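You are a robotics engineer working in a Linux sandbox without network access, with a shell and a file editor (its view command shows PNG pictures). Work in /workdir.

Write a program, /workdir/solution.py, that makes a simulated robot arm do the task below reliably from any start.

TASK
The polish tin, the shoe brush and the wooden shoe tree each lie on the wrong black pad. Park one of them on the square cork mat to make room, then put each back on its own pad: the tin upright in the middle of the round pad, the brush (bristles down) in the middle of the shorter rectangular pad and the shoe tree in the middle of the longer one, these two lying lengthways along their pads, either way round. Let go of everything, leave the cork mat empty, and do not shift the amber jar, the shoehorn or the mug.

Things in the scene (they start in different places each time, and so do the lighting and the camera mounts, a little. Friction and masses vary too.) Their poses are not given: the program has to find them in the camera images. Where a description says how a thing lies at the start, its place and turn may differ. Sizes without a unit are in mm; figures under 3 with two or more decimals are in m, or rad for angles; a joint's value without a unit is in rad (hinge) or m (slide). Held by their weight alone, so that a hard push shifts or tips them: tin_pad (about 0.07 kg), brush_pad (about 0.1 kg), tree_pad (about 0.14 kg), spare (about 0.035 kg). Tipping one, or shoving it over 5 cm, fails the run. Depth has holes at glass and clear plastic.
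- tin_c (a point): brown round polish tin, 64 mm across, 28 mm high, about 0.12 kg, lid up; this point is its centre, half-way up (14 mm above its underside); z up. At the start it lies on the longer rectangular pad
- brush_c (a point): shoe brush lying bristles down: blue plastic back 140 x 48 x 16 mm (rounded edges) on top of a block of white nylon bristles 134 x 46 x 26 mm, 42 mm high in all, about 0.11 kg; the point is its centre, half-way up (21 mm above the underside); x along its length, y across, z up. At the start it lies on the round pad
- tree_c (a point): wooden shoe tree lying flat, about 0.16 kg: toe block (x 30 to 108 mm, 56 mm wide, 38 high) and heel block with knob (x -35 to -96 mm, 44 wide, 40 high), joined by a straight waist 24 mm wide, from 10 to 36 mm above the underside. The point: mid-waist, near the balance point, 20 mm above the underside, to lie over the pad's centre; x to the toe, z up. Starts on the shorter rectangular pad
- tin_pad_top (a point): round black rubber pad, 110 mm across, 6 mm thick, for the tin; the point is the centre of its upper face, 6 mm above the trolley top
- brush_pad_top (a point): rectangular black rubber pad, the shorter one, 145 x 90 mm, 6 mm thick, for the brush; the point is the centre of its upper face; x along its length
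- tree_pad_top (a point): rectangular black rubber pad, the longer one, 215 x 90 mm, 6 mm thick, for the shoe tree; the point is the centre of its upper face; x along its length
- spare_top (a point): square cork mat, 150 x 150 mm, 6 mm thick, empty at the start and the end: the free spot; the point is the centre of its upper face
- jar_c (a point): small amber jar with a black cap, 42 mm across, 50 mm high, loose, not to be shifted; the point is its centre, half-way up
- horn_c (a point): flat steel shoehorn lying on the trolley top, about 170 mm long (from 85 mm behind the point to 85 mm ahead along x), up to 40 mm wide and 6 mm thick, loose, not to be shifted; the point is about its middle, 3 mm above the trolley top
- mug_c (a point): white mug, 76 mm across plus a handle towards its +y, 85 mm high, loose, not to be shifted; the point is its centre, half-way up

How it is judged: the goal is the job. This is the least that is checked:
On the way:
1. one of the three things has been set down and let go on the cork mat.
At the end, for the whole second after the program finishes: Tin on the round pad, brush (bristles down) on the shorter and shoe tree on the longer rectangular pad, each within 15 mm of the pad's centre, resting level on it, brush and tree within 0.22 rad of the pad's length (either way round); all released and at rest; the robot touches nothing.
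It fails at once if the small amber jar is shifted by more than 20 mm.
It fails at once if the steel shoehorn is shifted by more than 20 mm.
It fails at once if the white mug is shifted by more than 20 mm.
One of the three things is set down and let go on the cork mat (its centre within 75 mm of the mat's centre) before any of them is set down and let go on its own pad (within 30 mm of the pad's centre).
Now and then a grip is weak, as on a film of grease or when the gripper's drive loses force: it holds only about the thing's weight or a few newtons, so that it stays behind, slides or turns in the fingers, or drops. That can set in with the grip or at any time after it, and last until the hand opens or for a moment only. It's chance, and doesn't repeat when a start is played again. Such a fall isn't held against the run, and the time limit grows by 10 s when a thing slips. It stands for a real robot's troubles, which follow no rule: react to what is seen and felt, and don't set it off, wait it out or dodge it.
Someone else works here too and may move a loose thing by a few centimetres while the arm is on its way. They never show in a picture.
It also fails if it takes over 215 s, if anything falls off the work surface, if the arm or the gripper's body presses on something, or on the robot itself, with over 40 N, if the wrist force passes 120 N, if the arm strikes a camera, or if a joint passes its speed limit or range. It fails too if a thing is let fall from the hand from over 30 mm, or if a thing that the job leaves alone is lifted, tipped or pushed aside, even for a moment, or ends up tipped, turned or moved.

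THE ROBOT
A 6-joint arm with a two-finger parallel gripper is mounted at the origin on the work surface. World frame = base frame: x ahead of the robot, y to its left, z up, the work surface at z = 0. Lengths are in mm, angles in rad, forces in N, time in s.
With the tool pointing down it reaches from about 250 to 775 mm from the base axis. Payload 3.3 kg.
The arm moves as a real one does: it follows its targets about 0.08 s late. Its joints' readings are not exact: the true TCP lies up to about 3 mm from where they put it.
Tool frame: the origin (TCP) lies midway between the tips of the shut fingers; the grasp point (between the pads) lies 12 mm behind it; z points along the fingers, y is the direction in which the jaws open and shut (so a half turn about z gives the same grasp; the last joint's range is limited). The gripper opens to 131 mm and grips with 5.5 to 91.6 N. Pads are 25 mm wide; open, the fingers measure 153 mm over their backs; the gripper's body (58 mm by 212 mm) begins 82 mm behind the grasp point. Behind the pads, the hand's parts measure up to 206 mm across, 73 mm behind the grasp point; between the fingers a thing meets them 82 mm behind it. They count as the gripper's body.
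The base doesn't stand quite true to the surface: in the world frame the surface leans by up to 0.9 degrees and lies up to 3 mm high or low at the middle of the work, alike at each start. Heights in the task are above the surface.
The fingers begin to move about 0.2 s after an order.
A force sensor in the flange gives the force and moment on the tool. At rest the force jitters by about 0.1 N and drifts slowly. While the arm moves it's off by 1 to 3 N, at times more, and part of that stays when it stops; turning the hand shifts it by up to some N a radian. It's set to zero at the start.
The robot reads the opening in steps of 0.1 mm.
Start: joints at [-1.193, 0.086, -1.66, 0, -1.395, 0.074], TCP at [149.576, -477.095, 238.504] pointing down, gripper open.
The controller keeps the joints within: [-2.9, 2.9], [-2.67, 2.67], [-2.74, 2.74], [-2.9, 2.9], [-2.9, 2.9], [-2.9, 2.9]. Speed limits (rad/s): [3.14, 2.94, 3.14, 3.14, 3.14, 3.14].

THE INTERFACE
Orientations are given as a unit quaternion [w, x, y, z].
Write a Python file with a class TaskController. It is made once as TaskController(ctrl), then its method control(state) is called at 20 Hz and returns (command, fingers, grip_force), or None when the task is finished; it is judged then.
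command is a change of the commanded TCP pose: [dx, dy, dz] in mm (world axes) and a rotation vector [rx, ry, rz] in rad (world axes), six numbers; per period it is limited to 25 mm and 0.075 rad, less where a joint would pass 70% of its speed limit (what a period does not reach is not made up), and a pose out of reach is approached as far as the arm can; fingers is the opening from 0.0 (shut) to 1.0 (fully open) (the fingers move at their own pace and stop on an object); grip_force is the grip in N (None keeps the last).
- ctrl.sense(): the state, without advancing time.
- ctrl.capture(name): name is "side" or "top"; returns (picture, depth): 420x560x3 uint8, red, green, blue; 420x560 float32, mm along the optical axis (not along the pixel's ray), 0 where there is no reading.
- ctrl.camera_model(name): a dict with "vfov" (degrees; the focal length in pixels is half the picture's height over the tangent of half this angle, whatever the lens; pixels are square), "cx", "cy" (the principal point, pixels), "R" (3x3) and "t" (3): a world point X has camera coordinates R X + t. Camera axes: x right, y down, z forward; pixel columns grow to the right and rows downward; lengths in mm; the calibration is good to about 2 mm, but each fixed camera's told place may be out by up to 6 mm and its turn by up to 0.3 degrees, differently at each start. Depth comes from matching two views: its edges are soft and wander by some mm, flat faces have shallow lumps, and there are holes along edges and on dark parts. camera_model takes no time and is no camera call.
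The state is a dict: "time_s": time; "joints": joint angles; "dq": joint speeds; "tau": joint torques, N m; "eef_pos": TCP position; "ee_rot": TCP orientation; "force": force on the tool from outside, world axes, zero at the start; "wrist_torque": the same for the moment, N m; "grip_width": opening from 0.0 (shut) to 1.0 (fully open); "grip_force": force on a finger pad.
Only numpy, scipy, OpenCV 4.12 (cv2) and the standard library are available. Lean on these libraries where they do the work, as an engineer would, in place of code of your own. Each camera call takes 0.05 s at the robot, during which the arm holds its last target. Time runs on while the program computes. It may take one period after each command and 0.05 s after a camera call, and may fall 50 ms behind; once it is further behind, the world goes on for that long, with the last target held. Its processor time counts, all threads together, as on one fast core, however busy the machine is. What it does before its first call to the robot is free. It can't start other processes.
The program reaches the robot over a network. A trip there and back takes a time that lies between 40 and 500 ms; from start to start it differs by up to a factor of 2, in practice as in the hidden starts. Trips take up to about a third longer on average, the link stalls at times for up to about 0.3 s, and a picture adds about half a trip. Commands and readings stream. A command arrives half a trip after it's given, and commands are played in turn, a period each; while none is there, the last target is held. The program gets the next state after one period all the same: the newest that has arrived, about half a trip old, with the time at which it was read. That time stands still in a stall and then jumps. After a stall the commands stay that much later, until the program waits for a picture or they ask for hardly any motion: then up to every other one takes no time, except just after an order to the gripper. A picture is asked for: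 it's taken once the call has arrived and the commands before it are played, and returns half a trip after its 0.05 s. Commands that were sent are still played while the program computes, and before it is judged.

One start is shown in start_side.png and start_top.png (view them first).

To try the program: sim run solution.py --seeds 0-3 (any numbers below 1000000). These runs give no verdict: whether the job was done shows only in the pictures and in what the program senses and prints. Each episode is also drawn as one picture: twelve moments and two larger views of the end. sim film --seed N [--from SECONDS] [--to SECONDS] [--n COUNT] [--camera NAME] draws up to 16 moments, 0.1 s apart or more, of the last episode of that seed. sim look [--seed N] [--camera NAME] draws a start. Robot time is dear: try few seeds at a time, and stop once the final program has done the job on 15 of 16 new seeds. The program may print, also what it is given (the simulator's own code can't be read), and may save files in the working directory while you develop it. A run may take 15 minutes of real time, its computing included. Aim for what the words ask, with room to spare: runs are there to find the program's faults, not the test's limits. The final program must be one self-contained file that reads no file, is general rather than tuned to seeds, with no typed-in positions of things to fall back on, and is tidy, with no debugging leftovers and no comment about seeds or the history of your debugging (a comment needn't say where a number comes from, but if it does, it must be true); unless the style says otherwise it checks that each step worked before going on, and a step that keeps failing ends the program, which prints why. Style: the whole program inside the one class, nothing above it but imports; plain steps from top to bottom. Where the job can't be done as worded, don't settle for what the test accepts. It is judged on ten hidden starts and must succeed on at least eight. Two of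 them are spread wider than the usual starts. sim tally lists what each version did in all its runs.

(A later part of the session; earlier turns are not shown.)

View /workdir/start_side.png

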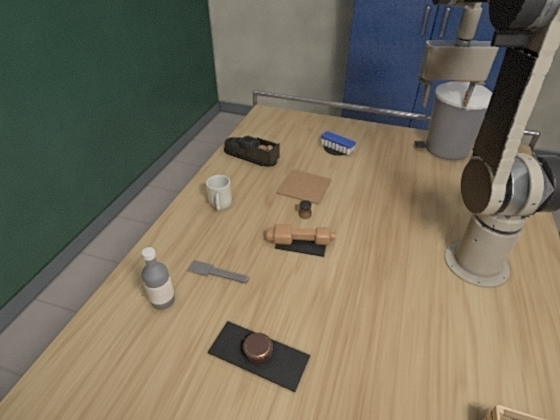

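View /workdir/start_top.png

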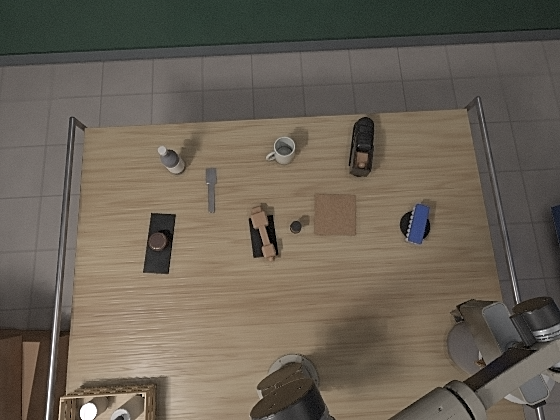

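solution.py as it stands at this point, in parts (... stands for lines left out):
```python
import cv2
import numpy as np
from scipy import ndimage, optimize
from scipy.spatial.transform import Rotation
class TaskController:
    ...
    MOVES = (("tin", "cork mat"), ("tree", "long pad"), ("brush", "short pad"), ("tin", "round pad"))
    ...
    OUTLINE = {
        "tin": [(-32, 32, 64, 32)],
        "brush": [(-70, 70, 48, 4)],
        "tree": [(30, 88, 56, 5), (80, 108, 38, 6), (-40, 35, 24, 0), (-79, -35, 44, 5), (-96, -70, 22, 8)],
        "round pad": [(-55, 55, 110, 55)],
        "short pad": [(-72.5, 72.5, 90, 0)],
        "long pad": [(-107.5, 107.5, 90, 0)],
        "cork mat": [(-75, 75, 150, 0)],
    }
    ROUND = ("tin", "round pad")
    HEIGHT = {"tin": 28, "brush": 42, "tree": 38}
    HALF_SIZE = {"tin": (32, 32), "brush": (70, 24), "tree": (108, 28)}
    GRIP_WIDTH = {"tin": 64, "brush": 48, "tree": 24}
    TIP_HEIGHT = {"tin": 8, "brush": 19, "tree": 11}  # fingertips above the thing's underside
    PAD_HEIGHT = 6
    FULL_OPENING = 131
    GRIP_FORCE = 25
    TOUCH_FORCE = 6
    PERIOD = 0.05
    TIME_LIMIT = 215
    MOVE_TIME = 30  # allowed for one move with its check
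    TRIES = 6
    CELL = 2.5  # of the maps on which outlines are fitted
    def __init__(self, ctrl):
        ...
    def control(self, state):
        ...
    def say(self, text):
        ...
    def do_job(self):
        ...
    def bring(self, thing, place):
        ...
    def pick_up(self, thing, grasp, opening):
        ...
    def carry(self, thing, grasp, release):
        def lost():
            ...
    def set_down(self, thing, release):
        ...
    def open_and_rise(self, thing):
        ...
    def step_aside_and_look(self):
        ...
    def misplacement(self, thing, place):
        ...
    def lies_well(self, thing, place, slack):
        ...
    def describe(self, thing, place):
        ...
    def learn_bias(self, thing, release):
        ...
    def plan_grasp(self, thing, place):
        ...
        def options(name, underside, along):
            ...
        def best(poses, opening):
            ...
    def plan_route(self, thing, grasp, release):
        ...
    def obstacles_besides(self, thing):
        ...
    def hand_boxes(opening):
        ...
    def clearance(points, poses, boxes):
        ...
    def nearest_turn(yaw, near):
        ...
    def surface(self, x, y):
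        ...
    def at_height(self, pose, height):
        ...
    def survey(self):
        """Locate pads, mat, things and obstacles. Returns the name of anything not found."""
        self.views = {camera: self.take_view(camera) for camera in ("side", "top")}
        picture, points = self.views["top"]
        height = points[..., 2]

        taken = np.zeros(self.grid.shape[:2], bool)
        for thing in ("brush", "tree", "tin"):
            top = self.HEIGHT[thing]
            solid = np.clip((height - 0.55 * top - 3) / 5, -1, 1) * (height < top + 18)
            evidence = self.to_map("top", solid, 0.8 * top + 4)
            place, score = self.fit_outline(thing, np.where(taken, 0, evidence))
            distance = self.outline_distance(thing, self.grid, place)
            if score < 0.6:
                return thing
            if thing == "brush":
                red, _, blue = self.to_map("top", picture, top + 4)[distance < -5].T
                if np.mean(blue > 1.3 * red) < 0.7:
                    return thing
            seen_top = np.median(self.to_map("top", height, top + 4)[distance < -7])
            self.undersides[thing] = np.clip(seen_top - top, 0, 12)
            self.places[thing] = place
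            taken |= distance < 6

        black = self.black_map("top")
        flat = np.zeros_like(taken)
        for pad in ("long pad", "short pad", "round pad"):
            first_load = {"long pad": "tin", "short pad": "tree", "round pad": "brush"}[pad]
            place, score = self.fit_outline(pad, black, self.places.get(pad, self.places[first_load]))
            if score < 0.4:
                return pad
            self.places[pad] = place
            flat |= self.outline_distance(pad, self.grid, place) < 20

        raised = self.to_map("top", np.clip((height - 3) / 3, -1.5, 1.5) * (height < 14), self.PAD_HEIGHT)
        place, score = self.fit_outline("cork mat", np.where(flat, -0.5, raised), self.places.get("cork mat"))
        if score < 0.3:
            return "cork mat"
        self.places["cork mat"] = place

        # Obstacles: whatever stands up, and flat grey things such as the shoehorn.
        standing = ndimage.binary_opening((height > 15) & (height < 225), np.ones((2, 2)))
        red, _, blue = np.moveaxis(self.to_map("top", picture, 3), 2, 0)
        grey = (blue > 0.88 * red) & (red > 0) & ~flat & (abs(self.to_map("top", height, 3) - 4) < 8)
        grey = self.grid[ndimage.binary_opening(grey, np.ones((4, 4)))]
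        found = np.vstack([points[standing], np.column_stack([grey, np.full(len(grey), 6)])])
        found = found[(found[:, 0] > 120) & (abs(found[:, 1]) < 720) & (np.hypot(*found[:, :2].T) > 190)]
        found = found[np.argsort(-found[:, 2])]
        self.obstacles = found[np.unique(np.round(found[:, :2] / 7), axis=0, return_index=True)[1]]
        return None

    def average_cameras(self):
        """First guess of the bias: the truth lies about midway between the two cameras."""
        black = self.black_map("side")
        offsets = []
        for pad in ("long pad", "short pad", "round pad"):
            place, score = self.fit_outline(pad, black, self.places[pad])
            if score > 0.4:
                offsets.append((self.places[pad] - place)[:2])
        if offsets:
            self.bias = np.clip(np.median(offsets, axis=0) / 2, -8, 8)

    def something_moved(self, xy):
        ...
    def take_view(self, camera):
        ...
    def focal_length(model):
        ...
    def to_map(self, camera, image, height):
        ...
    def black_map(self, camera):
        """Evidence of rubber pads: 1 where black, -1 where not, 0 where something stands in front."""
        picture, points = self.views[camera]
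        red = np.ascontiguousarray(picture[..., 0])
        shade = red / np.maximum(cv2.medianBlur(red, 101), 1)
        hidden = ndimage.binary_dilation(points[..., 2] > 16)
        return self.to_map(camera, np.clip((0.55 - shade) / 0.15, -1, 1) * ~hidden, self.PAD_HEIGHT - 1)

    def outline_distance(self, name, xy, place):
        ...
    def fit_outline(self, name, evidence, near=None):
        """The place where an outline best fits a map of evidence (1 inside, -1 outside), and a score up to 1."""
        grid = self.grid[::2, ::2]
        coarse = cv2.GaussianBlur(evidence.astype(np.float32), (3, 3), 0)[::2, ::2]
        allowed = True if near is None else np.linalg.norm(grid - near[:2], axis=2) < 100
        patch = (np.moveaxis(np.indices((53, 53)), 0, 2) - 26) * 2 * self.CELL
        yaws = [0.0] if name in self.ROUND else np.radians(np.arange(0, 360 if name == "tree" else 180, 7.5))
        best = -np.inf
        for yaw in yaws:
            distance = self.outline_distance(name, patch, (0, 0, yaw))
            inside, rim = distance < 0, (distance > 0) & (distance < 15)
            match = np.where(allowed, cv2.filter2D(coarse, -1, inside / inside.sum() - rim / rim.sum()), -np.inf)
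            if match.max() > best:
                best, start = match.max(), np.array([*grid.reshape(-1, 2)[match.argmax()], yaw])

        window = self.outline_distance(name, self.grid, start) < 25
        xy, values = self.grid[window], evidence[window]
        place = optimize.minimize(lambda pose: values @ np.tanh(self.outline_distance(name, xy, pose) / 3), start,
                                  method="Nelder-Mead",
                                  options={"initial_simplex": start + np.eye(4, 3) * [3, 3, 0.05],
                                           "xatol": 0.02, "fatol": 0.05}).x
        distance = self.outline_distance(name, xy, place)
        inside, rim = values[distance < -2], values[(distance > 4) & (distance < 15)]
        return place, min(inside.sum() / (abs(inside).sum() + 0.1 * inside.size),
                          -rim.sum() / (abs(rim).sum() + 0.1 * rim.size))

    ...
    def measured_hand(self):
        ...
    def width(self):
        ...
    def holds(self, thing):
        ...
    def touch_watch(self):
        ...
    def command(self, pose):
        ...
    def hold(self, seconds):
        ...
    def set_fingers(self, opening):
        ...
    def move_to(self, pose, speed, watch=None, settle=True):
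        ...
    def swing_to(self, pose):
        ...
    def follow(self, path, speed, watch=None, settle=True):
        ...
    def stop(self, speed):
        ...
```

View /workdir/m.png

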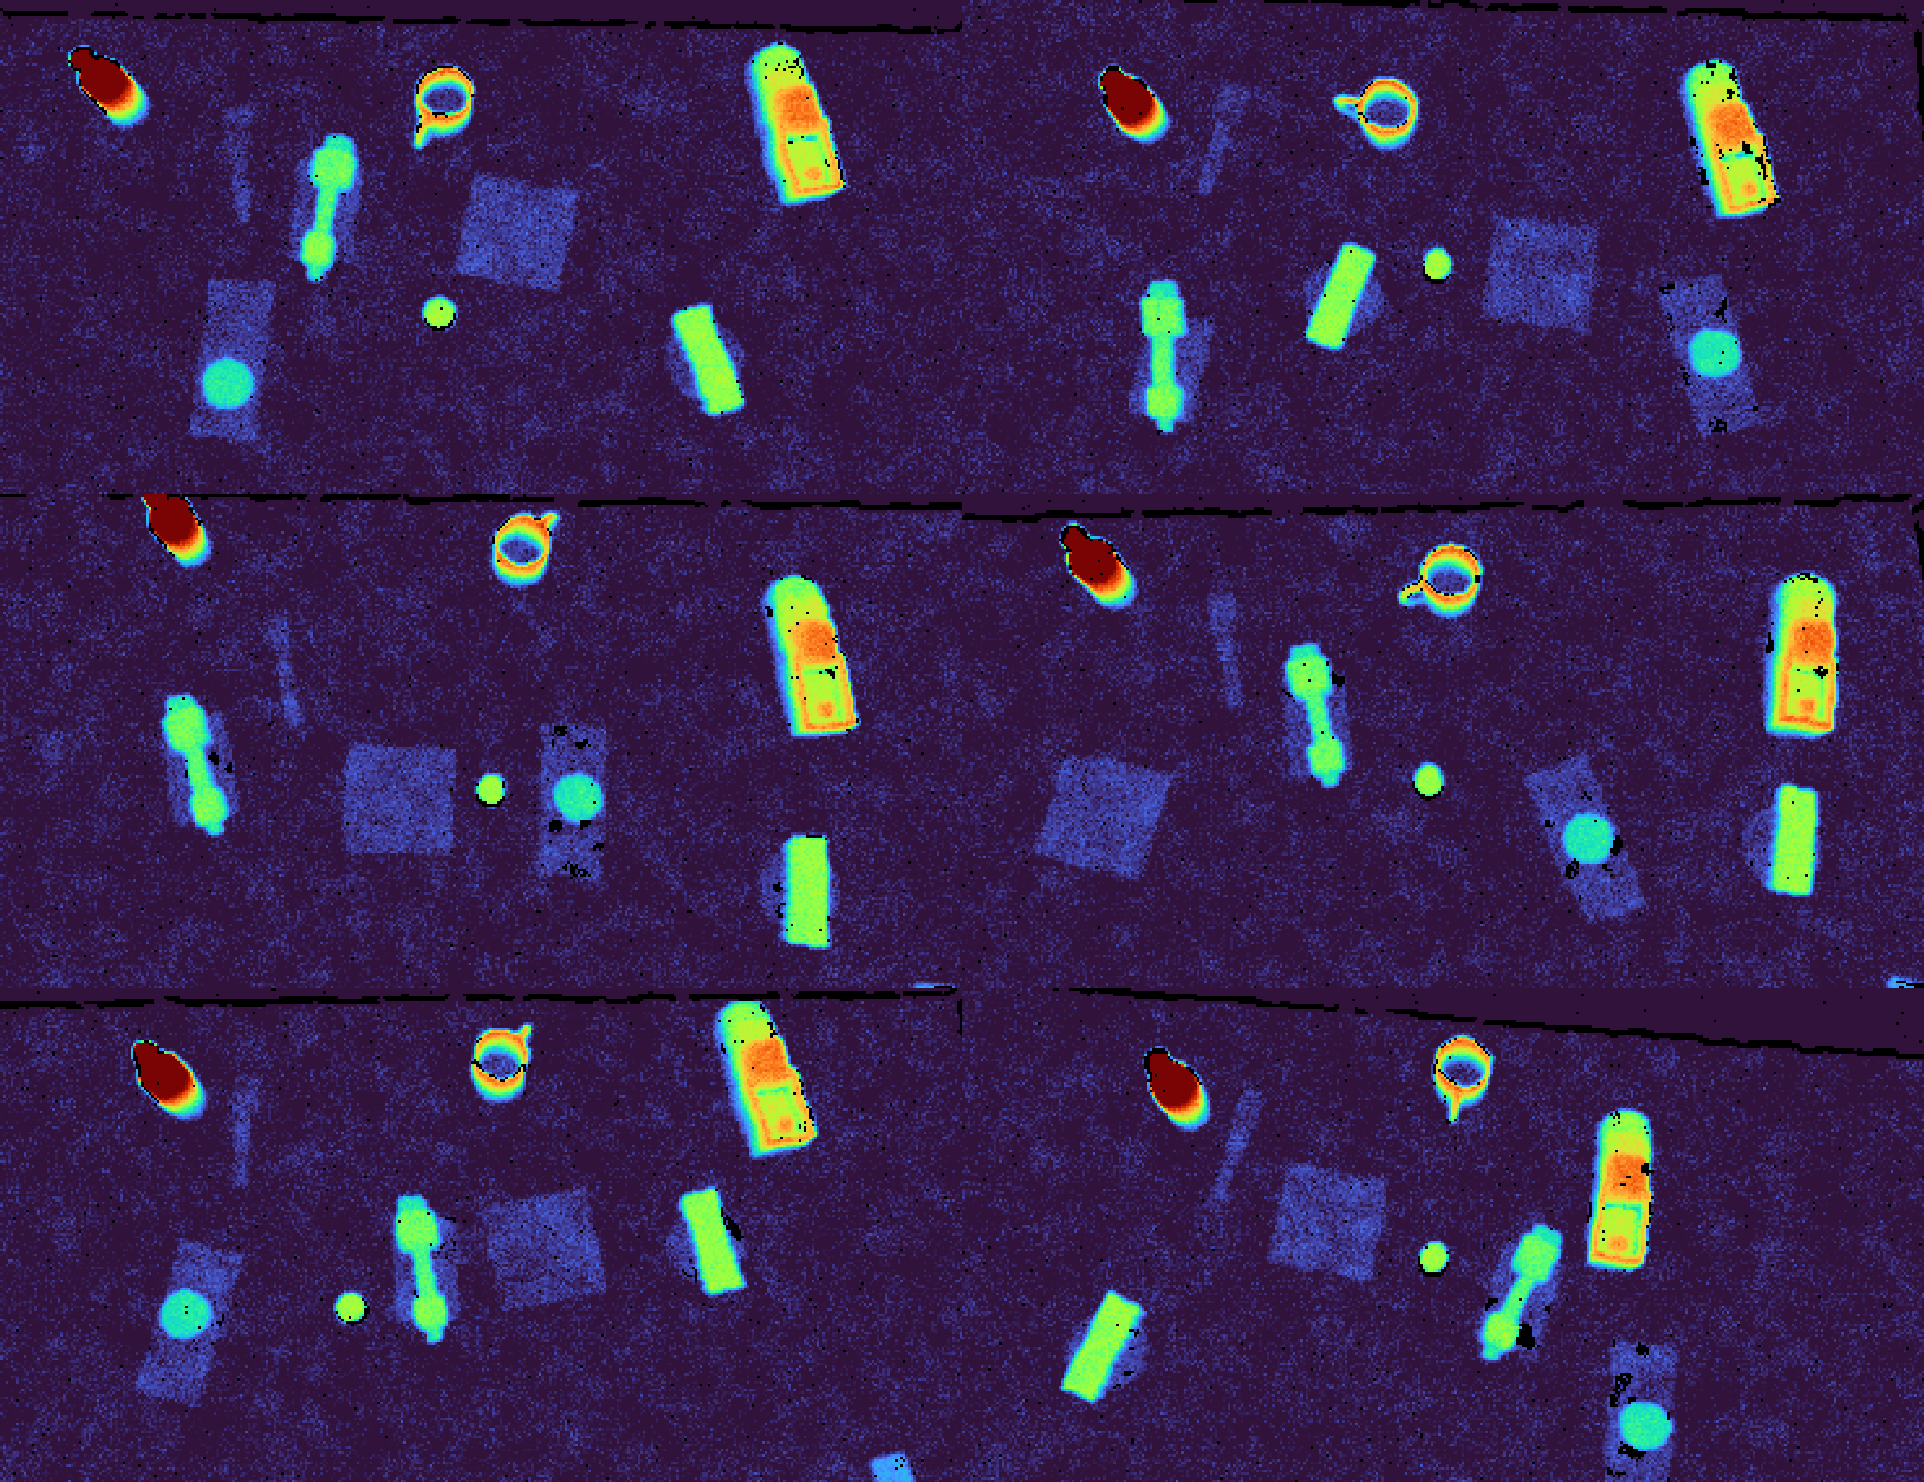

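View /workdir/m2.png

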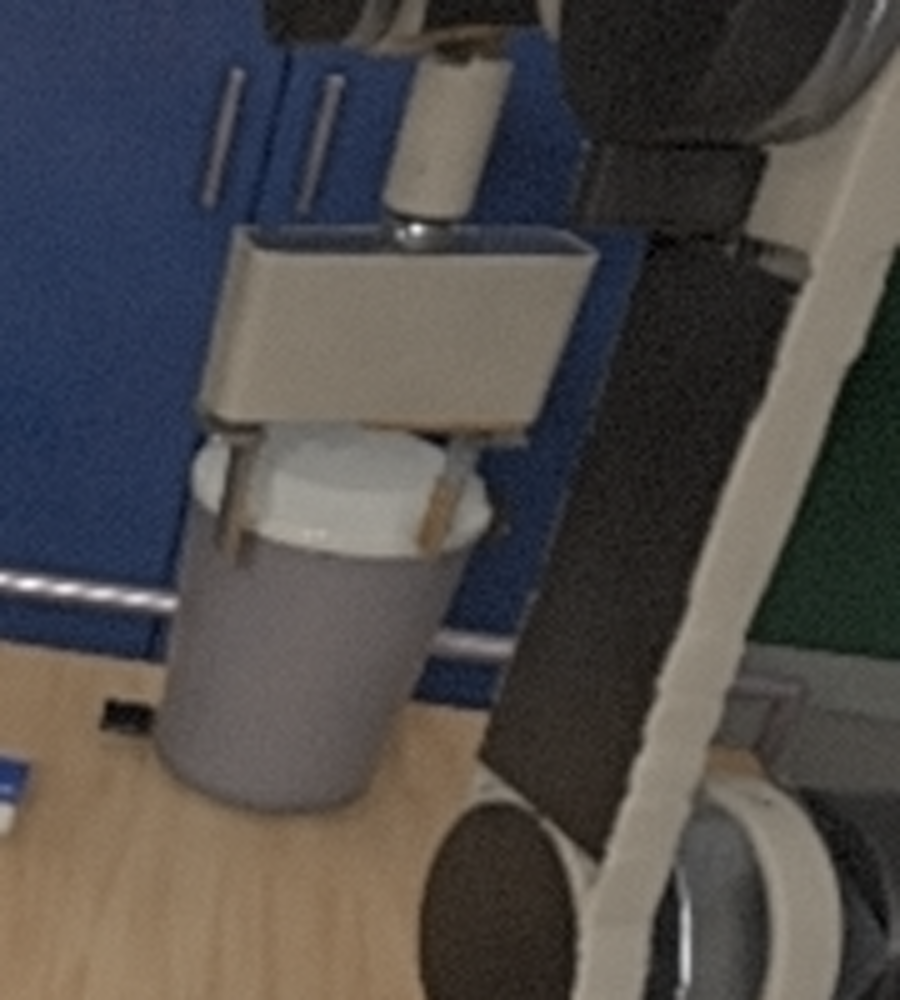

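```bash
cd /workdir; cat > v4.py <<'E'
import pickle,glob,cv2,numpy as np
from solution import TaskController as T
class C:
    def __init__(s,d): s.d=d; s.k=0
    def camera_model(s,n): return s.d[n+'_m']
    def capture(s,n): return s.d[n][s.k]
ims=[]
for fn in sorted(glob.glob('data/g*.pk'))[2:8]:
    t=T(C(pickle.load(open(fn,'rb')))); t.views={c:t.take_view(c) for c in ('top','side')}
    ims.append(np.hstack([cv2.resize((t.black_map(c)*127+128).astype('u1')[::-1,::-1][40:250,40:520],None,fx=2,fy=1.6) for c in ('top','side')]))
cv2.imwrite('m.png',np.vstack(ims))
E
python3 v4.py
```

View /workdir/m.png

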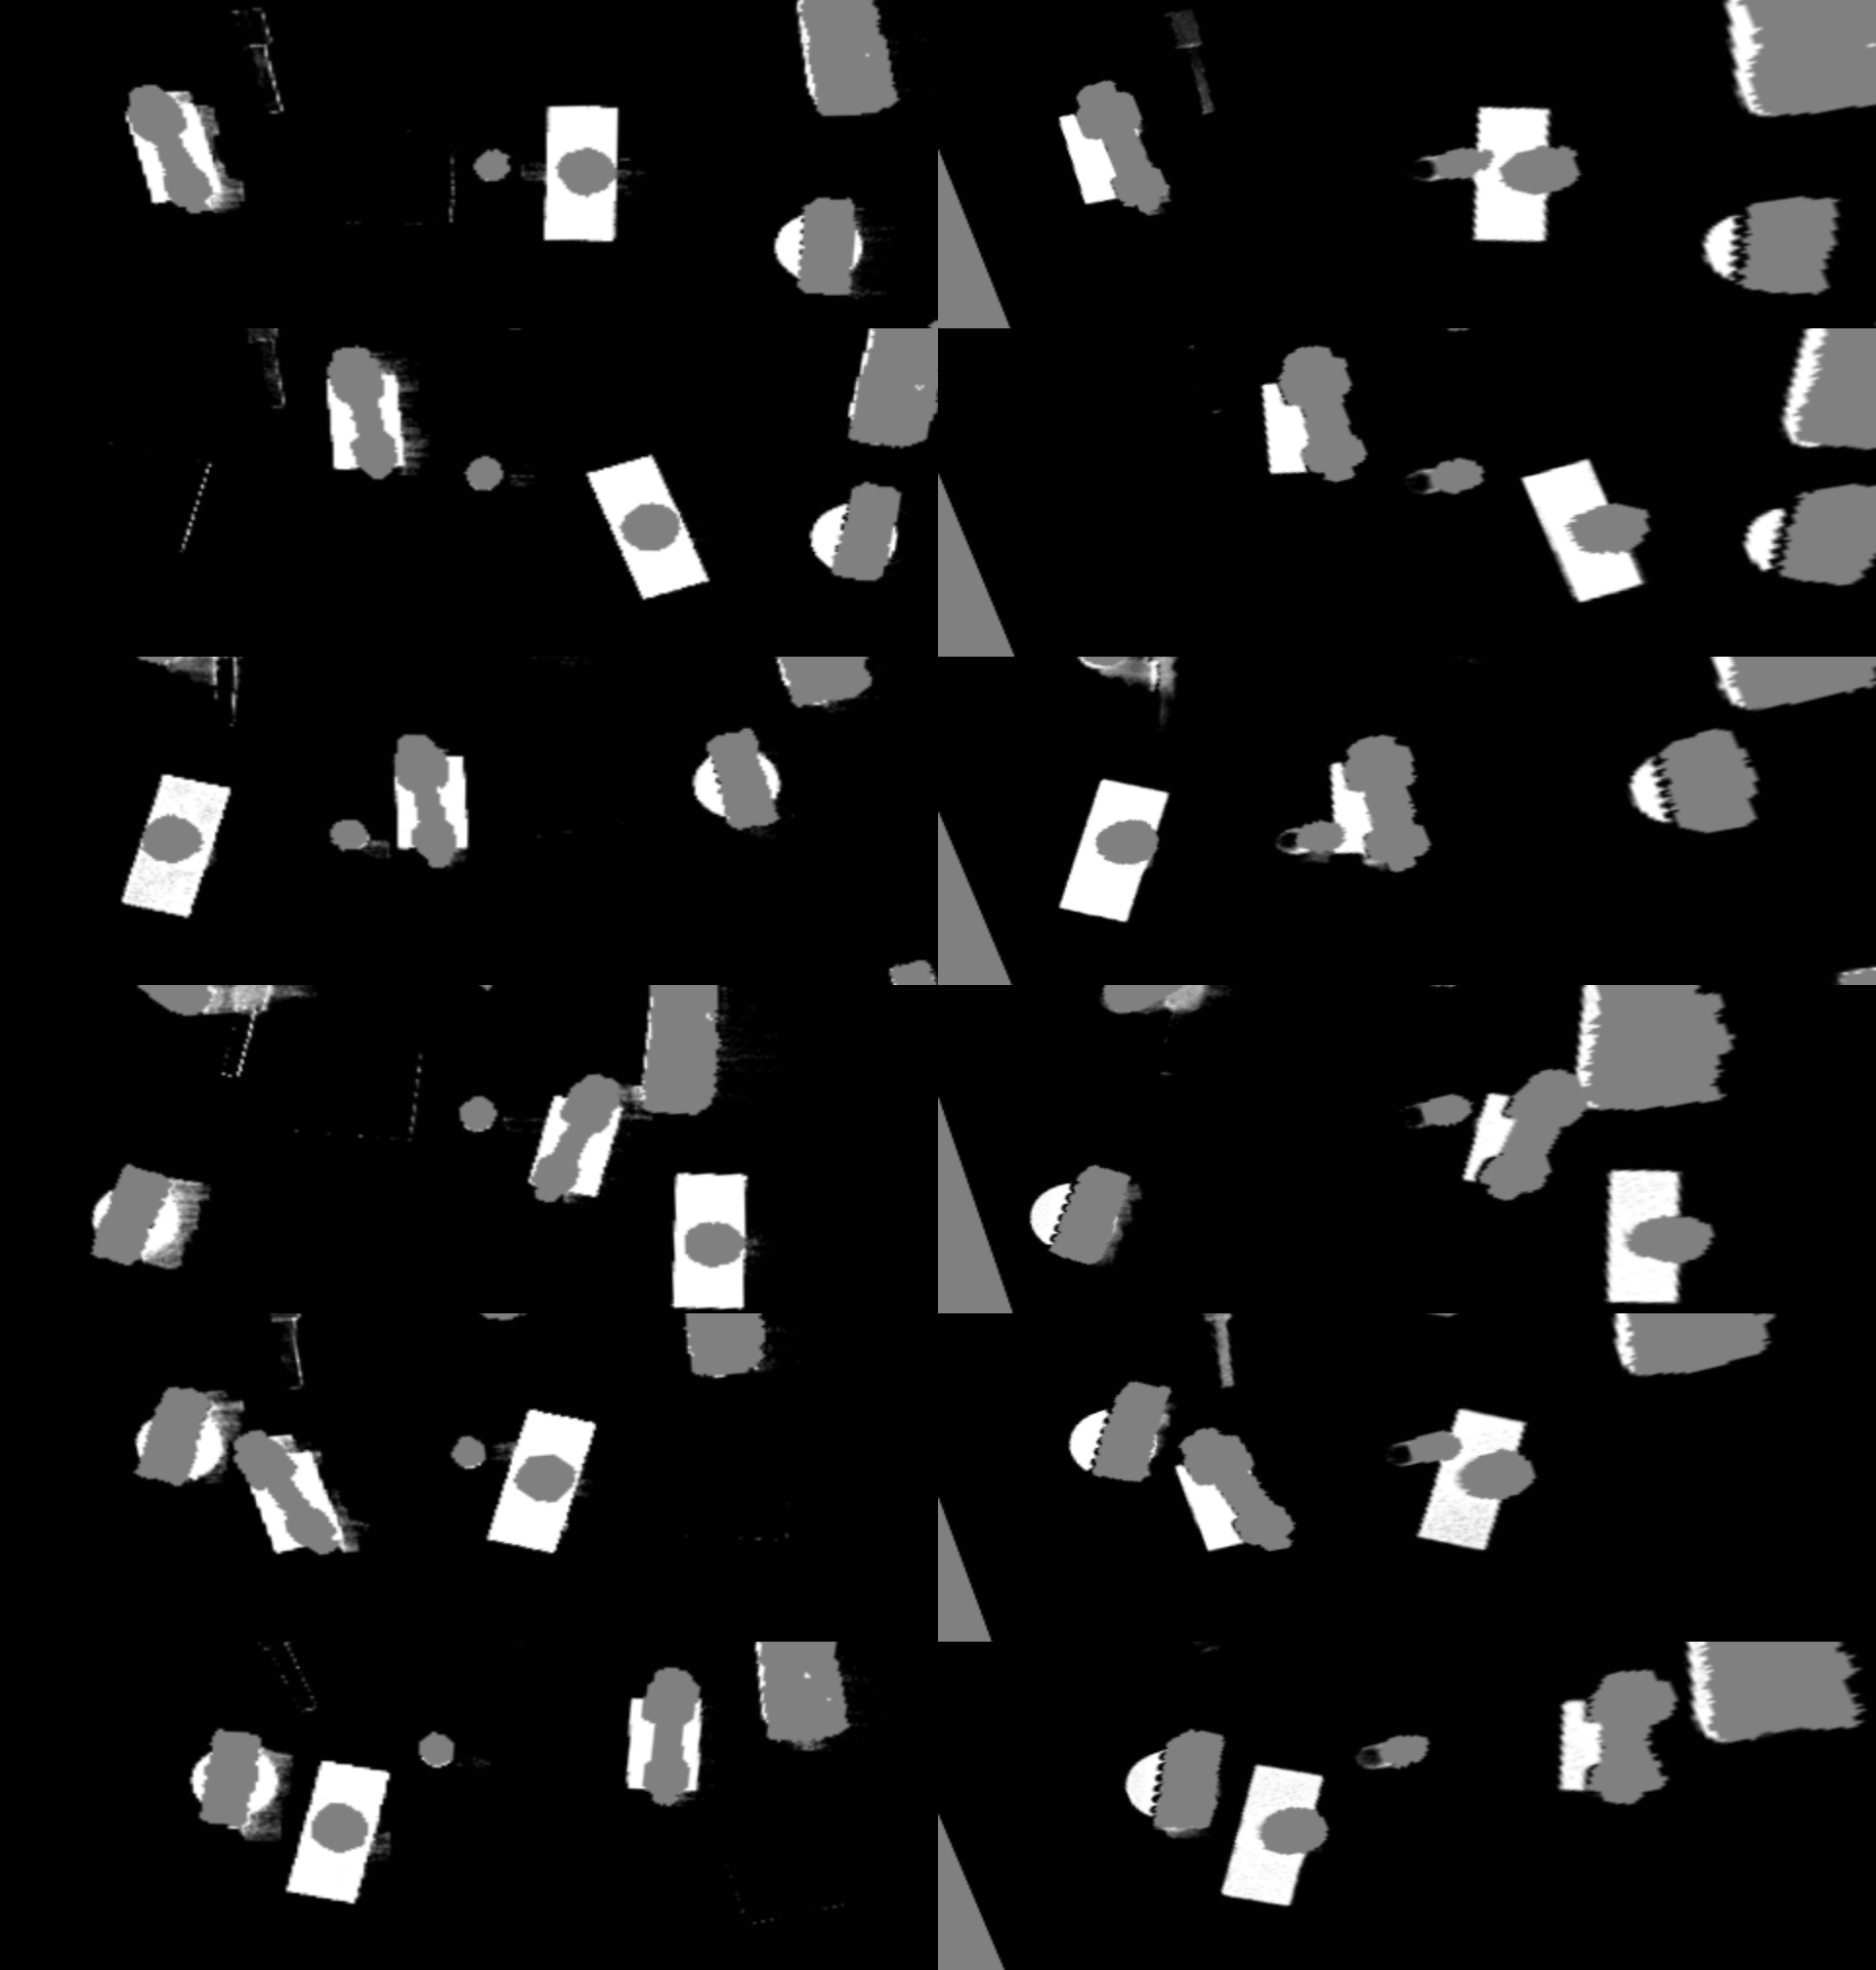

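```bash
cd /workdir; python3 - <<'E'
s=open('solution.py').read()
def R(a,b):
    global s
    assert s.count(a)==1,a
    s=s.replace(a,b)
R('''        red = np.ascontiguousarray(picture[..., 0])
        shade = red / np.maximum(cv2.medianBlur(red, 101), 1)
        hidden = ndimage.binary_dilation(points[..., 2] > 16)
        return self.to_map(camera, np.clip((0.55 - shade) / 0.15, -1, 1) * ~hidden, self.PAD_HEIGHT - 1)
''','''        warmth = np.clip(picture @ [1, 0, -0.7], 0, 255).astype(np.uint8)  # wood in shadow keeps some
        share = warmth / np.maximum(cv2.medianBlur(warmth, 101), 1)
        hidden = ndimage.binary_dilation(points[..., 2] > 16)
        return self.to_map(camera, np.clip((0.38 - share) / 0.12, -1, 1) * ~hidden, self.PAD_HEIGHT - 2)
''')
R('''        for pad in ("long pad", "short pad", "round pad"):
            first_load = {"long pad": "tin", "short pad": "tree", "round pad": "brush"}[pad]
            place, score = self.fit_outline(pad, black, self.places.get(pad, self.places[first_load]))
            if score < 0.4:
                return pad
            self.places[pad] = place
            flat |= self.outline_distance(pad, self.grid, place) < 20
''','''        for pad, first_load in (("long pad", "tin"), ("short pad", "tree"), ("round pad", "brush")):
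            known = self.places.get(pad, self.places[first_load])
            place, score = self.fit_outline(pad, black, known)
            covered = taken[self.outline_distance(pad, self.grid, known) < 0].mean() > 0.05
            if not covered and score < 0.4:
                return pad
            # A covered pad is measured less well: keep what is known unless it has clearly moved.
            if not covered or pad not in self.places or (score > 0.5 and np.hypot(*(place - known)[:2]) > 4):
                self.places[pad] = place
            flat |= self.outline_distance(pad, self.grid, self.places[pad]) < 15
''')
R('''        black = self.black_map("side")
        offsets = []
        for pad in ("long pad", "short pad", "round pad"):
            place, score = self.fit_outline(pad, black, self.places[pad])
            if score > 0.4:
                offsets.append((self.places[pad] - place)[:2])
        if offsets:
            self.bias = np.clip(np.median(offsets, axis=0) / 2, -8, 8)
''','''        from_top = self.places["long pad"]
        from_side, score = self.fit_outline("long pad", self.black_map("side"), from_top)
        if score > 0.5:
            self.bias = np.clip((from_top - from_side)[:2] / 2, -8, 8)
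''')
R('''                                  method="Nelder-Mead",
''','''                                  method="Nelder-Mead", bounds=start[:, None] + np.outer([12, 12, 0.2], [-1, 1]),
''')
open('solution.py','w').write(s)
E
OMP_NUM_THREADS=1 python3 off.py
```

View /workdir/m.png

View /workdir/m2.png

```text
data/g12477.pk None 1.91 [0.91 0.9  0.91 0.71 0.38 0.59 0.85 0.88] [-1.27 -4.28] [5.79 5.06 7.37] 1706
   rep [False, False, False] [0.4  0.34 0.68 0.   0.   0.   1.  ]
    tin [408.33 293.14  17.36  -0.  ] [629.89 -87.89  17.39  -0.  ] 124 z 50 0.51
    tree [646.9  175.36  16.54  -0.13] [446.39 293.92  19.09  -0.05] 84 z 53 0.17
    brush [ 455.82 -341.23   31.08    0.33] [658.42 178.22  26.49  -0.07] 108 z 65 0.15
data/g13864.pk None 1.49 [ 0.91  0.89  0.9   0.87  0.58  0.7   0.78 -0.26] [0. 0.] [5.39 5.68 6.63] 1160
   rep [False, False, False] [0.63 0.91 1.02 0.   0.   0.   1.88]
    tin [ 438.26 -417.26   13.66   -0.  ] [ 545.24 -185.21   12.37   -0.  ] 124 z 48 0.33
    tree [409.91 326.12  15.78   0.1 ] [ 439.04 -418.96   16.72    0.24] 84 z 51 0.09
    brush [502.24  91.94  23.33  -0.33] [406.01 321.75  24.57  -0.13] 108 z 58 0.1
data/g17024.pk None 1.41 [0.9  0.9  0.9  0.88 0.8  0.71 0.83 0.86] [ 0.86 -4.38] [5.72 5.39 7.72] 1272
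   rep [False, False, False] [0.77 0.39 0.5  0.   0.   0.   0.91]
    tin [ 500.2  -143.98   21.64    0.  ] [496.69 100.12  18.33   0.  ] 124 z 54 0.34
    tree [527.77 374.13  17.74   0.35] [ 501.33 -140.77   23.25   -0.03] 84 z 53 0.13
    brush [ 362.08 -441.85   34.59   -0.05] [514.47 375.66  26.72   0.24] 108 z 69 0.09
data/g17895.pk None 1.31 [0.91 0.89 0.89 0.88 0.8  0.71 0.83 0.84] [ 3.03 -0.67] [6.14 5.36 6.27] 1262
   rep [False, False, False] [0.78 0.31 1.14 0.   0.   0.   0.84]
    tin [ 456.02 -228.45   14.67   -0.  ] [506.89 420.99  12.14   0.  ] 124 z 48 0.3
    tree [626.06 127.36  14.04   0.2 ] [ 458.42 -229.34   16.73    0.35] 84 z 48 0.17
    brush [ 466.08 -500.95   25.23   -0.2 ] [647.19 133.09  22.12   0.07] 108 z 59 0.13
data/g23250.pk None 1.51 [0.9  0.89 0.91 0.74 0.63 0.69 0.7  0.88] [4.11 0.12] [5.55 5.91 5.71] 1312
   rep [False, False, False] [1.08 0.39 0.84 0.   0.   0.   0.35]
    tin [479.4  373.09  17.88   0.  ] [ 569.34 -117.31   17.91    0.  ] 124 z 51 0.41
    tree [533.48  50.35  20.05   0.16] [473.16 372.97  20.11  -0.26] 84 z 55 0.14
    brush [ 572.6  -341.4    29.52    0.21] [543.13  46.81  28.59   0.03] 108 z 64 0.11
data/g25842.pk None 1.29 [0.91 0.89 0.89 0.88 0.81 0.74 0.8  0.45] [0. 0.] [5.37 4.77 7.29] 1190
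   rep [False, False, False] [0.72 0.87 0.53 0.   0.   0.   1.11]
    tin [ 363.38 -309.19   13.77   -0.  ] [612.22 140.91   9.04  -0.  ] 124 z 47 0.27
    tree [ 521.97 -129.87   12.63   -0.38] [ 369.51 -309.34   15.9    -0.02] 84 z 48 0.11
    brush [444.61 409.39  21.12  -0.31] [ 560.81 -147.01   21.77   -0.23] 108 z 55 0.09
data/g32195.pk None 1.37 [0.9  0.9  0.89 0.88 0.81 0.73 0.79 0.38] [0. 0.] [5.6  6.74 7.23] 1208
   rep [False, False, False] [0.36 0.62 1.26 0.   0.   0.   0.4 ]
    tin [511.08 -97.76  14.52   0.  ] [ 494.48 -336.12   15.94    0.  ] 112 z 49 0.37
    tree [481.7  223.78  16.59   0.52] [510.9  -94.5   17.72  -0.25] 84 z 50 0.11
    brush [536.7  376.26  22.63  -0.24] [439.81 212.46  24.51   0.29] 108 z 57 0.12
data/g37742.pk None 1.63 [0.9  0.9  0.91 0.88 0.79 0.74 0.86 0.67] [ 3.18 -1.45] [6.78 4.94 6.6 ] 1218
   rep [False, False, False] [0.29 0.79 0.85 0.   0.   0.   0.9 ]
    tin [473.95 162.59  10.55   0.  ] [ 415.24 -410.17   11.84    0.  ] 124 z 44 0.29
    tree [ 610.47 -249.48   10.61   -0.05] [472.16 166.81  13.06  -0.21] 84 z 47 0.11
    brush [552.1  298.53  20.03  -0.14] [ 612.18 -250.18   20.57   -0.04] 108 z 54 0.11
data/g41806.pk None 1.43 [0.91 0.89 0.91 0.88 0.79 0.74 0.83 0.85] [-1.59  3.63] [5.6  4.87 5.1 ] 1688
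   rep [False, False, False] [0.52 0.71 0.8  0.   0.   0.   0.83]
    tin [534.93 -72.06  13.18  -0.  ] [541.64 412.35  12.96   0.  ] 124 z 48 0.42
    tree [ 405.98 -302.49   17.31   -0.22] [533.31 -77.36  16.79   0.27] 84 z 53 0.16
    brush [647.55 196.31  22.2   -0.32] [ 410.69 -304.25   26.46   -0.32] 108 z 57 0.14
data/g51590.pk None 1.42 [0.9  0.9  0.89 0.88 0.8  0.75 0.82 0.87] [-0.74 -1.12] [5.36 5.16 7.13] 1264
   rep [False, False, False] [0.67 0.73 1.32 0.   0.   0.   1.57]
    tin [526.34 102.06  16.11   0.  ] [ 496.19 -163.8    16.61    0.  ] 124 z 50 0.47
    tree [434.53 391.56  18.19  -0.32] [524.6   97.07  18.61   0.29] 84 z 53 0.14
    brush [ 364.4  -328.03   28.42   -0.57] [428.44 387.7   26.57  -0.26] 108 z 63 0.07
data/g52397.pk None 1.72 [ 0.9   0.89  0.9   0.88  0.8   0.76  0.84 -0.01] [0. 0.] [6.18 5.72 6.52] 1703
   rep [False, False, False] [0.44 0.71 1.03 0.   0.   0.   1.07]
    tin [ 459.85 -506.99   20.66   -0.  ] [402.29 322.22  17.01  -0.  ] 124 z 54 0.27
    tree [611.02 169.28  17.89  -0.13] [ 457.98 -507.67   23.39   -0.17] 84 z 88 0.22
    brush [ 484.68 -199.05   28.96    0.02] [615.36 169.85  26.5   -0.09] 108 z 64 0.16
data/g62393.pk None 1.54 [0.91 0.88 0.89 0.88 0.81 0.77 0.86 0.83] [-1.22 -4.39] [5.47 5.54 4.93] 1284
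   rep [False, False, False] [0.8  1.26 1.19 0.   0.   0.   0.91]
    tin [ 444.64 -315.31   17.3     0.  ] [398.73 319.46  16.6    0.  ] 124 z 87 0.08
    tree [439.17 -97.57  19.96   0.01] [ 444.14 -320.35   20.87    0.13] 84 z 54 0.12
    brush [681.27 257.45  25.48   0.22] [ 440.09 -100.1    28.37    0.29] 108 z 60 0.08
data/g65459.pk None 1.41 [0.9  0.88 0.88 0.87 0.8  0.76 0.86 0.84] [-0.58 -2.5 ] [6.16 4.53 7.69] 1266
   rep [False, False, False] [0.31 0.51 0.77 0.   0.   0.   1.93]
    tin [ 598.67 -213.69   13.87    0.  ] [465.14 120.64  13.21   0.  ] 124 z 47 0.3
    tree [ 508.02 -448.86   16.06   -0.27] [ 572.96 -208.42   16.02   -0.13] 84 z 51 0.09
    brush [608.89 294.93  22.48   0.04] [ 505.27 -445.54   25.18   -0.21] 108 z 57 0.06
data/g6810.pk None 1.4 [ 0.91  0.9   0.9   0.88  0.8   0.72  0.84 -0.65] [0. 0.] [5.71 3.76 6.66] 1169
   rep [False, False, False] [1.85 0.7  1.05 0.   0.   0.   1.22]
    tin [524.41  83.62  18.87  -0.  ] [598.22 336.74  16.18   0.  ] 124 z 52 0.25
    tree [ 549.12 -187.11   20.2     0.29] [517.42  82.75  20.94  -0.12] 84 z 56 0.11
    brush [ 565.75 -347.28   29.2     0.28] [ 550.74 -194.28   29.61    0.03] 108 z 64 0.07
```

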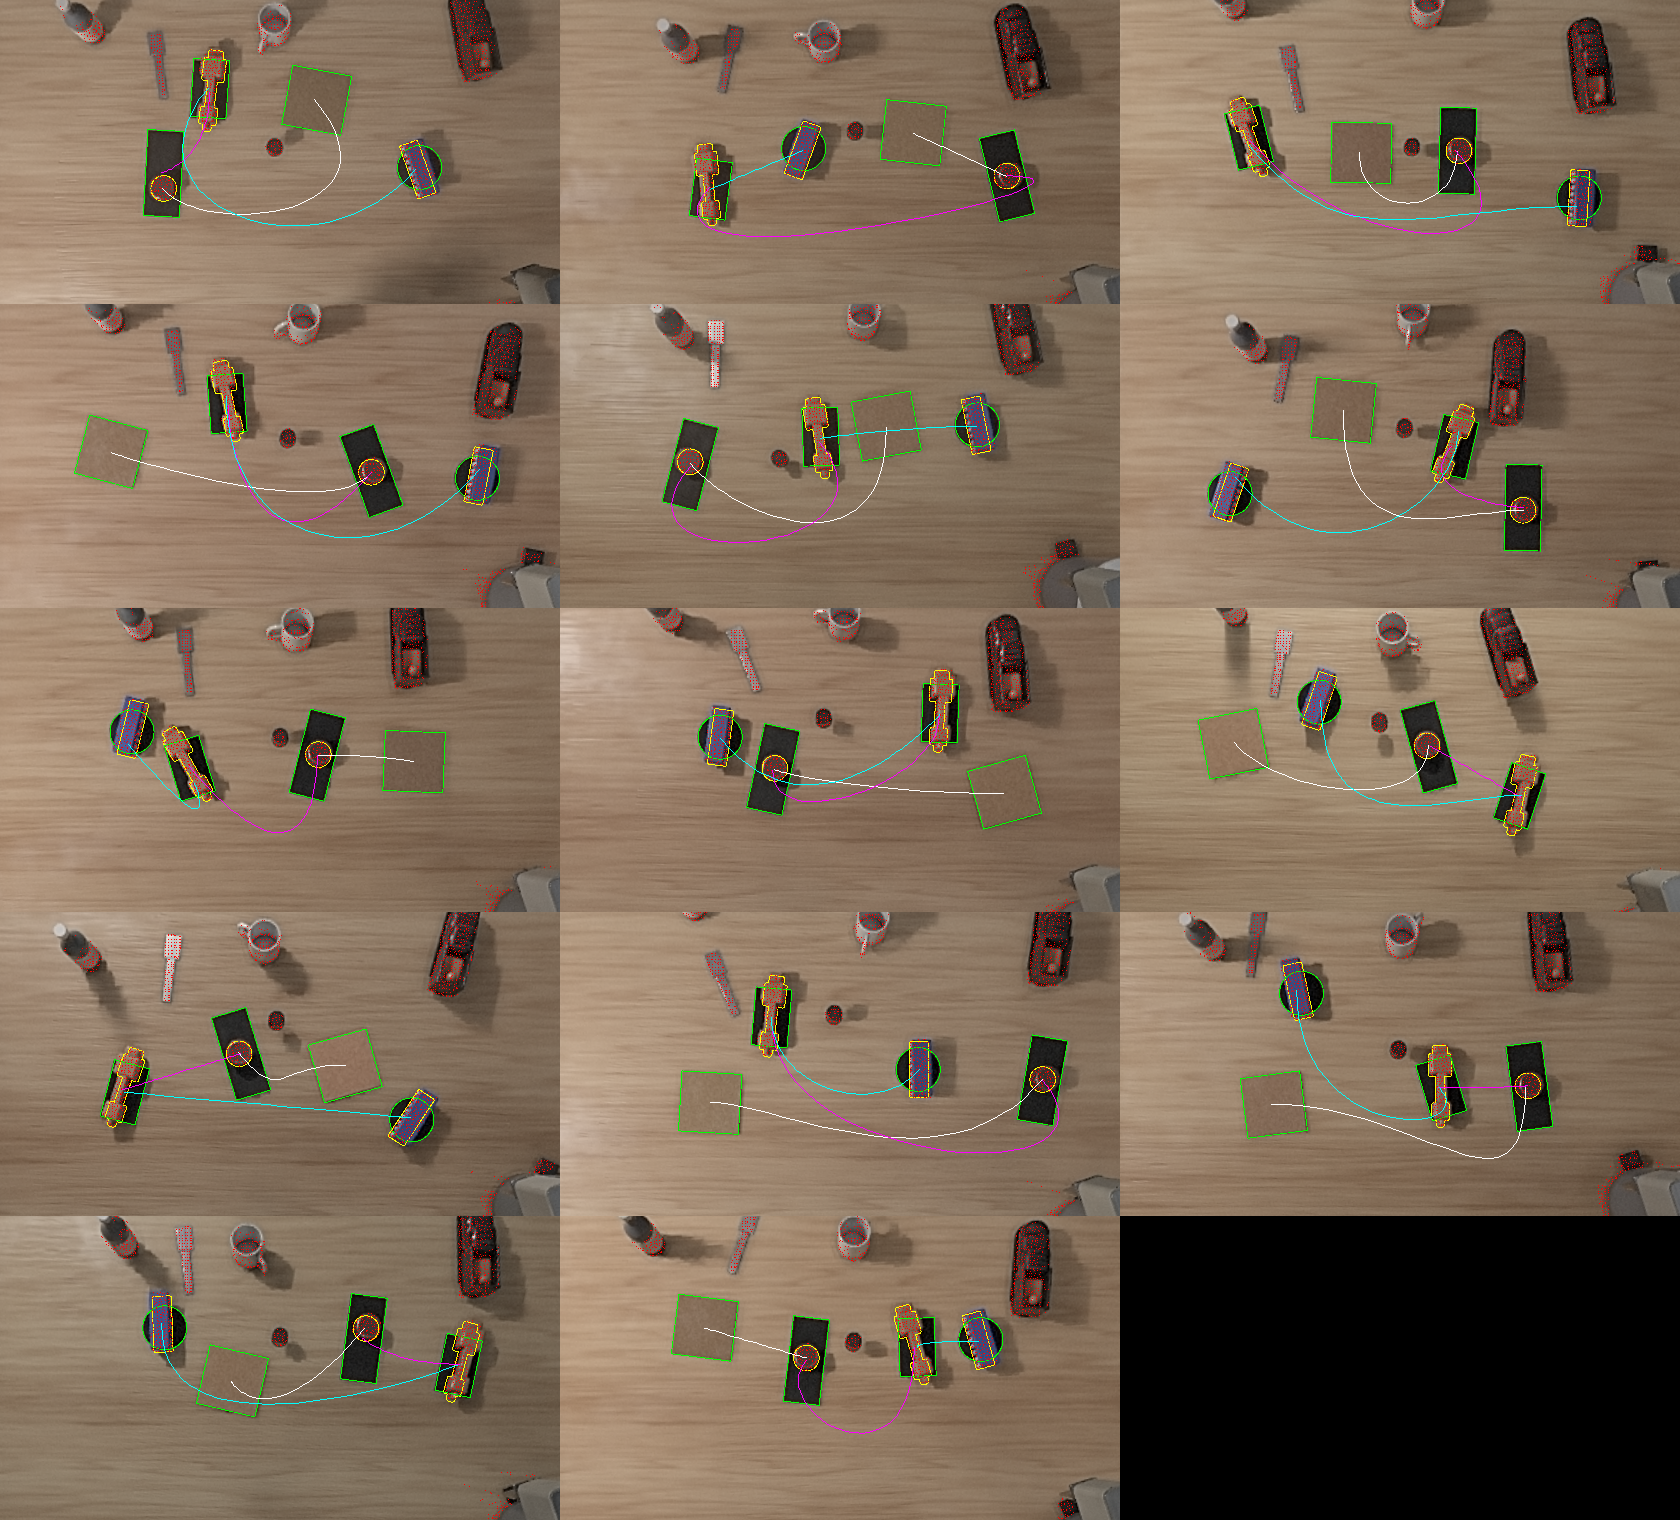

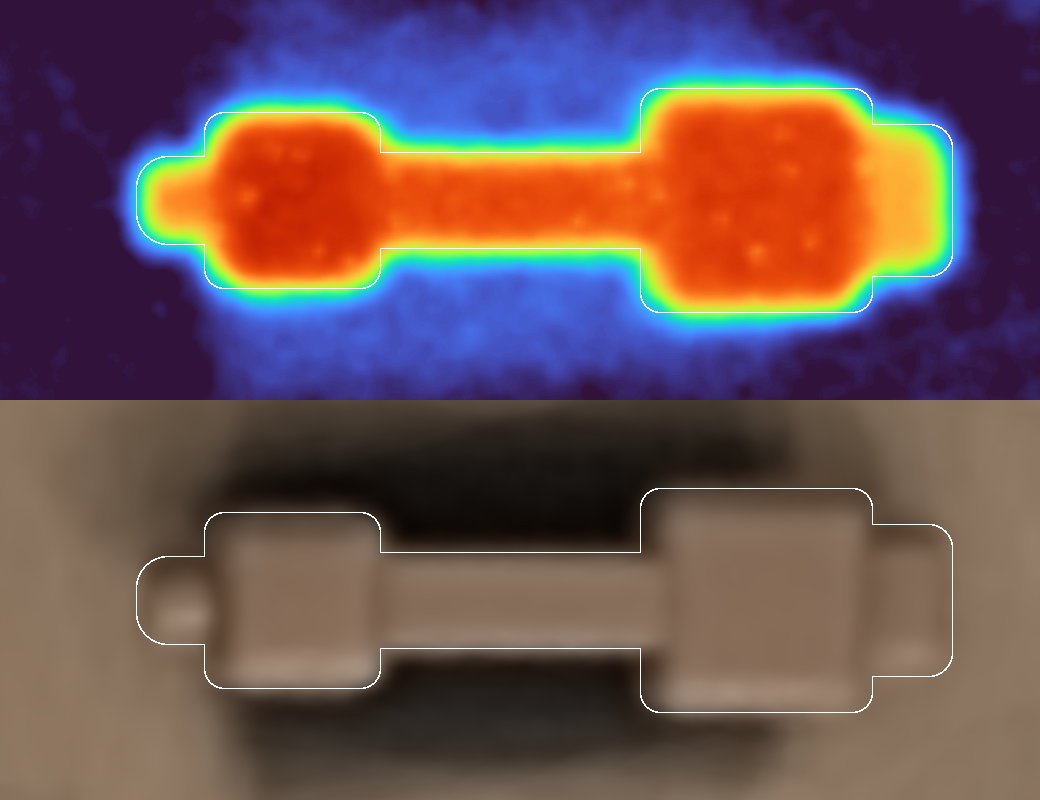

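```bash
cd /workdir; cat > v5.py <<'E'
import pickle,glob,cv2,numpy as np
from solution import TaskController as T
class C:
    def __init__(s,d): s.d=d; s.k=0
    def camera_model(s,n): return s.d[n+'_m']
    def capture(s,n): return s.d[n][s.k]
np.set_printoptions(precision=2,suppress=True,linewidth=200)
for fn in sorted(glob.glob('data/g*.pk')):
    t=T(C(pickle.load(open(fn,'rb')))); t.survey()
    for c in ('top','side'):
        im=t.to_map(c,t.views[c][0],4); h=t.to_map(c,t.views[c][1][...,2],4)
        d=t.outline_distance('long pad',t.grid,t.places['long pad'])
        a=np.median(im[(d<-10)&(h<12)],0); b=np.median(im[(d>15)&(d<40)&(h<5)],0)
        dd=np.min([t.outline_distance(n,t.grid,t.places[n]) for n in ('round pad','short pad')],0)
        S=im[(dd>14)&(dd<30)&(h<5)]; s=S[np.argsort(S[:,0])[:60]].mean(0)
        print(c,a,b,s.round(),[(round(float((a@[1,0,-k])/(b@[1,0,-k])),2),round(float((s@[1,0,-k])/(b@[1,0,-k])),2)) for k in (0,.7,1)],end=' | ' if c=='top' else '\n')
E
python3 v5.py
```

```text
top [60.47 54.17 49.54] [157.82 133.27 111.07] [92. 76. 62.] [(0.38, 0.58), (0.32, 0.6), (0.23, 0.63)] | side [39.82 37.29 36.39] [156.61 125.09  97.16] [94. 77. 66.] [(0.25, 0.6), (0.16, 0.54), (0.06, 0.48)]
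top [33.16 30.17 28.13] [120.14  99.62  80.18] [79. 63. 49.] [(0.28, 0.66), (0.21, 0.69), (0.13, 0.74)] | side [55.88 45.9  38.13] [136.77 110.81  84.71] [129. 106.  89.] [(0.41, 0.94), (0.38, 0.86), (0.34, 0.76)]
top [32.11 31.8  30.94] [138.21 117.12  95.25] [74. 59. 45.] [(0.23, 0.53), (0.15, 0.59), (0.03, 0.66)] | side [39.59 37.68 35.86] [151.53 124.37  95.98] [98. 80. 66.] [(0.26, 0.65), (0.17, 0.61), (0.07, 0.58)]
top [37.59 36.62 35.8 ] [139.19 114.43  94.78] [90. 73. 62.] [(0.27, 0.65), (0.17, 0.64), (0.04, 0.63)] | side [38.91 35.38 33.53] [142.61 111.51  87.88] [115.  90.  72.] [(0.27, 0.81), (0.19, 0.8), (0.1, 0.8)]
top [57.19 52.38 48.04] [151.05 130.39 108.83] [85. 71. 57.] [(0.38, 0.56), (0.31, 0.6), (0.22, 0.65)] | side [46.57 44.41 43.09] [173.12 142.13 109.29] [92. 70. 49.] [(0.27, 0.53), (0.17, 0.59), (0.05, 0.67)]
top [31.26 30.13 29.52] [127.17 105.64  86.1 ] [69. 55. 43.] [(0.25, 0.54), (0.16, 0.58), (0.04, 0.63)] | side [50.5  42.23 36.53] [137.11 109.89  85.18] [95. 74. 60.] [(0.37, 0.69), (0.32, 0.68), (0.27, 0.66)]
top [34.46 33.32 33.27] [142.54 118.64  96.96] [71. 54. 40.] [(0.24, 0.5), (0.15, 0.57), (0.03, 0.67)] | side [58.75 50.25 43.26] [149.5  122.03  93.11] [101.  82.  65.] [(0.39, 0.68), (0.34, 0.66), (0.27, 0.64)]
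top [45.11 43.45 42.18] [143.25 117.8   96.7 ] [72. 57. 46.] [(0.31, 0.5), (0.21, 0.53), (0.06, 0.57)] | side [64.02 55.26 49.91] [167.67 133.5  104.66] [89. 69. 57.] [(0.38, 0.53), (0.31, 0.52), (0.22, 0.5)]
top [37.67 36.23 34.74] [159.05 137.19 112.  ] [86. 72. 58.] [(0.24, 0.54), (0.17, 0.56), (0.06, 0.59)] | side [35.45 32.21 30.18] [146.41 121.08  93.46] [80. 61. 43.] [(0.24, 0.54), (0.18, 0.61), (0.1, 0.69)]
top [40.22 38.99 38.35] [142.48 120.96 100.69] [67. 53. 42.] [(0.28, 0.47), (0.19, 0.53), (0.04, 0.61)] | side [43.43 40.76 39.01] [151.68 124.    96.64] [84. 65. 46.] [(0.29, 0.56), (0.19, 0.62), (0.08, 0.69)]
top [29.83 29.13 28.41] [130.43 108.96  89.24] [89. 72. 58.] [(0.23, 0.68), (0.15, 0.7), (0.03, 0.74)] | side [57.37 47.65 41.55] [147.25 117.54  92.32] [125.  97.  74.] [(0.39, 0.85), (0.34, 0.89), (0.29, 0.94)]
top [26.86 25.82 25.37] [127.55 107.33  87.34] [71. 54. 40.] [(0.21, 0.55), (0.14, 0.64), (0.04, 0.76)] | side [39.65 35.23 32.57] [153.22 124.2   94.92] [91. 68. 48.] [(0.26, 0.59), (0.19, 0.66), (0.12, 0.74)]
top [29.64 29.03 28.48] [127.88 111.    91.31] [68. 56. 44.] [(0.23, 0.53), (0.15, 0.58), (0.03, 0.66)] | side [44.24 40.9  39.12] [159.19 132.76 103.94] [91. 70. 51.] [(0.28, 0.57), (0.2, 0.64), (0.09, 0.72)]
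top [36.81 35.69 34.35] [155.67 129.19 104.67] [87. 72. 61.] [(0.24, 0.56), (0.15, 0.54), (0.05, 0.52)] | side [75.83 62.5  52.69] [175.16 139.44 107.16] [118.  94.  75.] [(0.43, 0.67), (0.39, 0.65), (0.34, 0.63)]
```

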